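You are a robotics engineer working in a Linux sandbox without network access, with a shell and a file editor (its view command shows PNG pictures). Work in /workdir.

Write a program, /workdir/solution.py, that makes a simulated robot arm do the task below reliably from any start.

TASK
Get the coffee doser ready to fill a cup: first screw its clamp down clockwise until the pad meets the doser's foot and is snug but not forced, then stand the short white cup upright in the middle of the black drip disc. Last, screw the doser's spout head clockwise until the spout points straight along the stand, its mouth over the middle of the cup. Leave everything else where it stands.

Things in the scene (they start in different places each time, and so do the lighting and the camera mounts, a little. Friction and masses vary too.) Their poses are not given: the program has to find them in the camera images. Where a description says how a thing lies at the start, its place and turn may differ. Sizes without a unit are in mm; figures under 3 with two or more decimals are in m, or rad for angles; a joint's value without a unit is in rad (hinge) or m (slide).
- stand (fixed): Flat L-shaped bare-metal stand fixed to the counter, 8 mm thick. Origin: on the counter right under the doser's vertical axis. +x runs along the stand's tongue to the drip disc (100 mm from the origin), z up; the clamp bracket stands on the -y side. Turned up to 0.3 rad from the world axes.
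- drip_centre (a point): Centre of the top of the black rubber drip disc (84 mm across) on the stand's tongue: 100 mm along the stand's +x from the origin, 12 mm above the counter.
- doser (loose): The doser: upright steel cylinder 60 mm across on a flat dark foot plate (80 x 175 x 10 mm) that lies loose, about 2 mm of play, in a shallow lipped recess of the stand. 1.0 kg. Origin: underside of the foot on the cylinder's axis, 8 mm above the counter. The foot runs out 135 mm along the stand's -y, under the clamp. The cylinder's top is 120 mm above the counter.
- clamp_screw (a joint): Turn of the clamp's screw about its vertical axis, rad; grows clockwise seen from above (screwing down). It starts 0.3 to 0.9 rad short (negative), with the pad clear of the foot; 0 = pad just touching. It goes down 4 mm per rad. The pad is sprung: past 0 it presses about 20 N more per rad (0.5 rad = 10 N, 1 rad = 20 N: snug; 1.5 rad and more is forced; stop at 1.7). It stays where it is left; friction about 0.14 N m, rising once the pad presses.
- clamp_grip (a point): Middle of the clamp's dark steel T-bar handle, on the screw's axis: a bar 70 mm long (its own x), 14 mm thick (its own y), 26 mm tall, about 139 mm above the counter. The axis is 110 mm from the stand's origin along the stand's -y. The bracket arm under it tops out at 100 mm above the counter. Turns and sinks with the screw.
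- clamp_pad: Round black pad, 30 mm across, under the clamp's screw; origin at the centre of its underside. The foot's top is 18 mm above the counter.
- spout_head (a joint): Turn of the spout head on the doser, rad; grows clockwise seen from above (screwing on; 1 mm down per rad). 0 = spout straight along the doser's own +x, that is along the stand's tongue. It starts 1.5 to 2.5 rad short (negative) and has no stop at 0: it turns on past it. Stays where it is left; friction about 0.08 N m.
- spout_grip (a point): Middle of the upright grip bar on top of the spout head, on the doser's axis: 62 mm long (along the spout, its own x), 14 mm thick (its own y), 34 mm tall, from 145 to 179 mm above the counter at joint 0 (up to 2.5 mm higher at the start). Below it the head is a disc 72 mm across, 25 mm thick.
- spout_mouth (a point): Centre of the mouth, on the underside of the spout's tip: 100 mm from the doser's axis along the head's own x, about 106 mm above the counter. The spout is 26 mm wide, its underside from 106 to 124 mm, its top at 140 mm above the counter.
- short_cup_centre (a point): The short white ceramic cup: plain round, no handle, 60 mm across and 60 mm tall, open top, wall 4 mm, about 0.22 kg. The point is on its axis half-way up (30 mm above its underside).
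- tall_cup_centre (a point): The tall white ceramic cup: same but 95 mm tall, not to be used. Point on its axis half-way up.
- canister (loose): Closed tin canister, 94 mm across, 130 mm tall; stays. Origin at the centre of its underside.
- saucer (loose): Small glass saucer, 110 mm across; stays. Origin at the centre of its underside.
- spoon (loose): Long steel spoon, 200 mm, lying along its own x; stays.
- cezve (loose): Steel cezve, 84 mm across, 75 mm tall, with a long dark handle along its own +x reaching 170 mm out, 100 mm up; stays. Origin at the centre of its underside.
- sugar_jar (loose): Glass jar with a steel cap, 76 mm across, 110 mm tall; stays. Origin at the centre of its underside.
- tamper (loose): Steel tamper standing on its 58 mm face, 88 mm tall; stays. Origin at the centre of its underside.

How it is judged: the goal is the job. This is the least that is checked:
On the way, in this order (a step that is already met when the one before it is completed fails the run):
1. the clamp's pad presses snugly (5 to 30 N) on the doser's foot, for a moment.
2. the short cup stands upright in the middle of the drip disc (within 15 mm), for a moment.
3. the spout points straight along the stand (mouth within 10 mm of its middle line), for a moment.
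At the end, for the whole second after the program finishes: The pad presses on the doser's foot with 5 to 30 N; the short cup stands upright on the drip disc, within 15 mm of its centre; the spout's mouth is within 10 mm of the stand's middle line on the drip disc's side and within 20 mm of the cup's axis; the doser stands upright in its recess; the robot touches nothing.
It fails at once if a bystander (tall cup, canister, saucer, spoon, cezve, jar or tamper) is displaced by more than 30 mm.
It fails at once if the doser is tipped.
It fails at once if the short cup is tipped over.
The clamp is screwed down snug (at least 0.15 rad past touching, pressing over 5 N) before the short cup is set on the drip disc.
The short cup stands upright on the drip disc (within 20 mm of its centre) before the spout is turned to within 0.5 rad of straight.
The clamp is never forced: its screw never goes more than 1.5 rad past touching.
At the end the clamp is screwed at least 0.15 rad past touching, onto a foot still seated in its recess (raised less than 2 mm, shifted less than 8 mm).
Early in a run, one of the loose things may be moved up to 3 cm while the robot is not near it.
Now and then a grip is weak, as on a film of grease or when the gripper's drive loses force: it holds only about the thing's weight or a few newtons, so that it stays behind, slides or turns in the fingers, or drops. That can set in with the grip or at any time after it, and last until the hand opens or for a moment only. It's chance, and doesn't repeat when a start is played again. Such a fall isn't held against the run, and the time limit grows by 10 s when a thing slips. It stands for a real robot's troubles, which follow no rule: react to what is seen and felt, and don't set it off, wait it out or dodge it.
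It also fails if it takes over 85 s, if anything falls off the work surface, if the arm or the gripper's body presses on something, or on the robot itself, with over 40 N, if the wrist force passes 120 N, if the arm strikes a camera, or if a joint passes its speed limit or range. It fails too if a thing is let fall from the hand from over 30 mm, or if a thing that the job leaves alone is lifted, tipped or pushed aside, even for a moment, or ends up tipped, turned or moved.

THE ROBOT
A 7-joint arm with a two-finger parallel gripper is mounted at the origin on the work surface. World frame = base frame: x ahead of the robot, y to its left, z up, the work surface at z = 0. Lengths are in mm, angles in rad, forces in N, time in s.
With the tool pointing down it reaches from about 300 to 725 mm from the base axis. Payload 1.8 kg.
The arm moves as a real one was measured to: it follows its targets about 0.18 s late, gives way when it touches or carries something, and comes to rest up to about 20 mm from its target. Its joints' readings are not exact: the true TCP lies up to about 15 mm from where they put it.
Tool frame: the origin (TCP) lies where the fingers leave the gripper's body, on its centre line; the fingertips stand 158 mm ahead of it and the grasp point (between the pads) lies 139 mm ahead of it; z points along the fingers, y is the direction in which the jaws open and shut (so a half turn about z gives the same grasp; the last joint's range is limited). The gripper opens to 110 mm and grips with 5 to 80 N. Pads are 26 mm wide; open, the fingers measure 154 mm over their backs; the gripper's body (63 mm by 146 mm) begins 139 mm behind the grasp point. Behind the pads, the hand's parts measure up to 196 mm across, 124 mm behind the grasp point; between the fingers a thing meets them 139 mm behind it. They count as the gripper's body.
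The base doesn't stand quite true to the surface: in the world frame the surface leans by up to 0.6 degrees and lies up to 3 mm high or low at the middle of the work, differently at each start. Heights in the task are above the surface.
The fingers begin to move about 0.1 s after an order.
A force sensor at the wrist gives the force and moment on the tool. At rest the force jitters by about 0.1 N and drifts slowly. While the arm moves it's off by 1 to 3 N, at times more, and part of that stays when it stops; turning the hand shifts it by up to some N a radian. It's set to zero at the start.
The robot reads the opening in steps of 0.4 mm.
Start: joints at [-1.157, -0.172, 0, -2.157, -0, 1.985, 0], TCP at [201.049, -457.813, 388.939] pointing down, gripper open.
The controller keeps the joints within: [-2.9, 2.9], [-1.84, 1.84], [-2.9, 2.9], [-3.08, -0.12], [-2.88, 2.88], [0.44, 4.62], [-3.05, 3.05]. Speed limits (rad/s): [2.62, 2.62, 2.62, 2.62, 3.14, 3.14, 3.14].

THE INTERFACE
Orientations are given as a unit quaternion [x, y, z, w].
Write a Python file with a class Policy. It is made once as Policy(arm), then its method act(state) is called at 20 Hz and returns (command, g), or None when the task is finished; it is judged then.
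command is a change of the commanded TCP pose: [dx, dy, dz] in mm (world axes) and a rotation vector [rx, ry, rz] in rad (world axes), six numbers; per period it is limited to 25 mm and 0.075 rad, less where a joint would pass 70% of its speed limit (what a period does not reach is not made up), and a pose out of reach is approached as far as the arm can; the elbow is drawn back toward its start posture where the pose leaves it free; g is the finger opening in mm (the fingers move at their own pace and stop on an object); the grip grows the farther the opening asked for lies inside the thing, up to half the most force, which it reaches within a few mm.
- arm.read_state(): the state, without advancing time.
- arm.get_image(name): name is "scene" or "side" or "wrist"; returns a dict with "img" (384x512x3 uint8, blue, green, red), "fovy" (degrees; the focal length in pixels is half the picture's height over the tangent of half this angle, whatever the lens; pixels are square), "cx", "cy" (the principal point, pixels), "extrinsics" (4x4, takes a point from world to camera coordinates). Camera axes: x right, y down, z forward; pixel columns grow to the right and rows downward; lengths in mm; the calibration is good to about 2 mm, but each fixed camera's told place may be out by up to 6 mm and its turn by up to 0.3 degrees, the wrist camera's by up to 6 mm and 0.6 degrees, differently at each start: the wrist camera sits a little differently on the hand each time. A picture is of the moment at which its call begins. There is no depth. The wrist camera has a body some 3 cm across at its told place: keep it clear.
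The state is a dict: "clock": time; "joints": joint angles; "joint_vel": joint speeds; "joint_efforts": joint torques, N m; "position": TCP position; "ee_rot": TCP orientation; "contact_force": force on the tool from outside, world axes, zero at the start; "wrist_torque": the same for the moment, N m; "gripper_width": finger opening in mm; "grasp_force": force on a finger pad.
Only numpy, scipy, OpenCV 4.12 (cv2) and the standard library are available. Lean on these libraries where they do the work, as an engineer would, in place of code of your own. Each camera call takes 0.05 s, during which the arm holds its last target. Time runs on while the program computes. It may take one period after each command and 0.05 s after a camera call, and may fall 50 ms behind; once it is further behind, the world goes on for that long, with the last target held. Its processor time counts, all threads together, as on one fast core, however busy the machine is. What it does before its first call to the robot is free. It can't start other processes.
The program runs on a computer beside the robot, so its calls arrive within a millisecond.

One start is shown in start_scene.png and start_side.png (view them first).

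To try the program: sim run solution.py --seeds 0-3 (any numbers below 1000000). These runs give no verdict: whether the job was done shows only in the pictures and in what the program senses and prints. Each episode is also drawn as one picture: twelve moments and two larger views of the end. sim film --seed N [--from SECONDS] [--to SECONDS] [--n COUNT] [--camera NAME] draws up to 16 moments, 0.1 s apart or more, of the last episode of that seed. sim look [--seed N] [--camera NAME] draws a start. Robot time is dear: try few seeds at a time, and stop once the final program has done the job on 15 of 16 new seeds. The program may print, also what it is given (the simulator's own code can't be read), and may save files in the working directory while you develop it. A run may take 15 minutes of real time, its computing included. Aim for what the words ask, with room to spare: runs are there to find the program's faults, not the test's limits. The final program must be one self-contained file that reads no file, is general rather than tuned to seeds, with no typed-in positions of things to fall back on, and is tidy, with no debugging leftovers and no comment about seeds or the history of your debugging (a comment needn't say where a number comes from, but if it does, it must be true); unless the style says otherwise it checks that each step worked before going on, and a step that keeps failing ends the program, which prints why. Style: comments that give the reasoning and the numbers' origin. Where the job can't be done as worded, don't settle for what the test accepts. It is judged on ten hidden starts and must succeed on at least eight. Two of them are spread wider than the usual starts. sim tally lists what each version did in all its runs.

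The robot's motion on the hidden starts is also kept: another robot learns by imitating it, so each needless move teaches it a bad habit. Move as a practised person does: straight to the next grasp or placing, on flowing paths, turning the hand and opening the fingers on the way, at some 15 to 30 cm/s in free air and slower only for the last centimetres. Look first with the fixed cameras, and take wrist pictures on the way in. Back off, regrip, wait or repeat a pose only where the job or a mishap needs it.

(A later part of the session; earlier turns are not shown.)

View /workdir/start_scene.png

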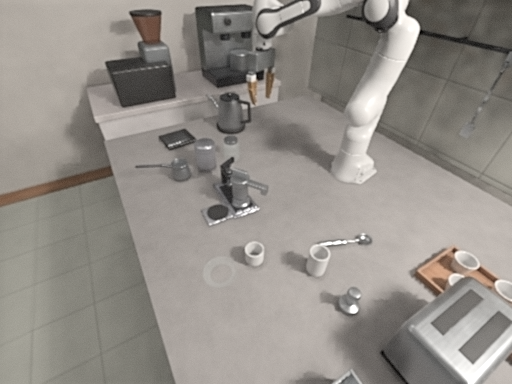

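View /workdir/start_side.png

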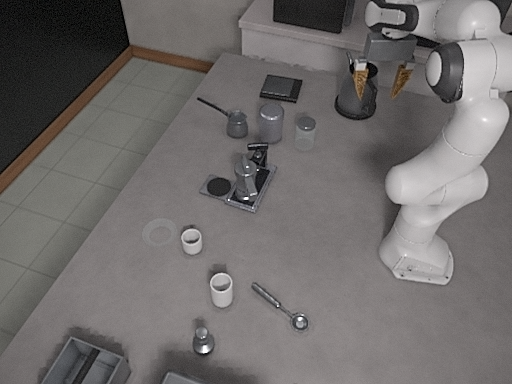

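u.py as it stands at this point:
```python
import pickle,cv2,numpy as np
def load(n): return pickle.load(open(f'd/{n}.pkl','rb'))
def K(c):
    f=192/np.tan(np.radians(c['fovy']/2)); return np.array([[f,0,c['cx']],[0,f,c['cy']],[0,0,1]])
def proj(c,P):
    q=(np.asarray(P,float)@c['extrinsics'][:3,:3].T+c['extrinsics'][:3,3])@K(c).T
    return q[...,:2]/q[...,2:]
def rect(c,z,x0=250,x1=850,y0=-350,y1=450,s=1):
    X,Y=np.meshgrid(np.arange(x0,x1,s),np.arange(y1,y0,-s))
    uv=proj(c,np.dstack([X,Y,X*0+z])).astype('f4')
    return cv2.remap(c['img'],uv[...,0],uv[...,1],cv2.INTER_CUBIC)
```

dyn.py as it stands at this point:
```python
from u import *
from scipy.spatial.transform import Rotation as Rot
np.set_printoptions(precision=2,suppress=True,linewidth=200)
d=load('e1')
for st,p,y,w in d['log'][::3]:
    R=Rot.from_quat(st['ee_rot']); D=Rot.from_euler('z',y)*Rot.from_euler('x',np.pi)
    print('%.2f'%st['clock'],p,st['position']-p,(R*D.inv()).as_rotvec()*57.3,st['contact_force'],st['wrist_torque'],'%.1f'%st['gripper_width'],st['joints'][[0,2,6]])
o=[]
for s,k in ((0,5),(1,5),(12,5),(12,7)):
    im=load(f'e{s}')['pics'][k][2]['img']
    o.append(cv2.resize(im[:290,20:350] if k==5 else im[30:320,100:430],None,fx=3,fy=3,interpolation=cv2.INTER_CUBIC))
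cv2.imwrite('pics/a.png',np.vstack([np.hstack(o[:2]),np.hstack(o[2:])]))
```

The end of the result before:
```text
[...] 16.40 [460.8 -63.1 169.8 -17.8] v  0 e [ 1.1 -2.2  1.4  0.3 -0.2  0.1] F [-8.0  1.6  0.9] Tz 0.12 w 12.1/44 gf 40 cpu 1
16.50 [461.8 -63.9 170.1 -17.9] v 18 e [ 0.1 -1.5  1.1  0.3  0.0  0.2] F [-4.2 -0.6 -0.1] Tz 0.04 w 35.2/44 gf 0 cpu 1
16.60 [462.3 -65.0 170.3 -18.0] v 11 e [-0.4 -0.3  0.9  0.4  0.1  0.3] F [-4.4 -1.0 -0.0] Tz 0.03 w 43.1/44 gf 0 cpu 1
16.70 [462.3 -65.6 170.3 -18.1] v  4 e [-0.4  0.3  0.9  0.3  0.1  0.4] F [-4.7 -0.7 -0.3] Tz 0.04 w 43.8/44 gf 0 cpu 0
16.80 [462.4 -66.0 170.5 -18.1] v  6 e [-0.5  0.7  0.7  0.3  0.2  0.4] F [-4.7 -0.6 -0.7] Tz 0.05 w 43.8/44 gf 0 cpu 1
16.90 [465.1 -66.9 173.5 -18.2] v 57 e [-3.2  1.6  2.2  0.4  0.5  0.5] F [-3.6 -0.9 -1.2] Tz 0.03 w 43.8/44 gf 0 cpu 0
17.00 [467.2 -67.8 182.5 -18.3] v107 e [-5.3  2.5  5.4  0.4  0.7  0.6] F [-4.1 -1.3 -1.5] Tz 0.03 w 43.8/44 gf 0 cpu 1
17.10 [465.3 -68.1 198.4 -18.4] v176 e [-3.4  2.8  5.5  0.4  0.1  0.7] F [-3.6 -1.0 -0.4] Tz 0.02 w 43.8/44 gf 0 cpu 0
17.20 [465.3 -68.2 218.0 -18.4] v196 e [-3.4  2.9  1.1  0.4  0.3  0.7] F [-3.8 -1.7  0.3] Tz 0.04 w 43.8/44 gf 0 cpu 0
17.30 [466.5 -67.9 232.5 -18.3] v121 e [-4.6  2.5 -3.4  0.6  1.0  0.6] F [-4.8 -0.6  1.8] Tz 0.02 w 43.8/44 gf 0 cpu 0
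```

View /workdir/pics/film_31_0.png

```bash
cd /workdir; cat > wp.py <<'E'
import sys; from u import *
d=load(sys.argv[1]); ims=[]
for n,st,c in d['pics']:
    if n=='wrist' and (len(sys.argv)<3 or float(sys.argv[2])<=st['clock']<=float(sys.argv[3])):
        im=c['img'].copy(); cv2.putText(im,'%.2f'%st['clock'],(5,20),0,.7,(0,0,255),2); ims.append(im)
ims=ims[-16:]
while len(ims)%4: ims.append(ims[0]*0)
cv2.imwrite('pics/a.png',np.vstack([np.hstack(ims[i:i+4]) for i in range(0,len(ims),4)]))
E
python3 wp.py r0
```

View /workdir/pics/a.png

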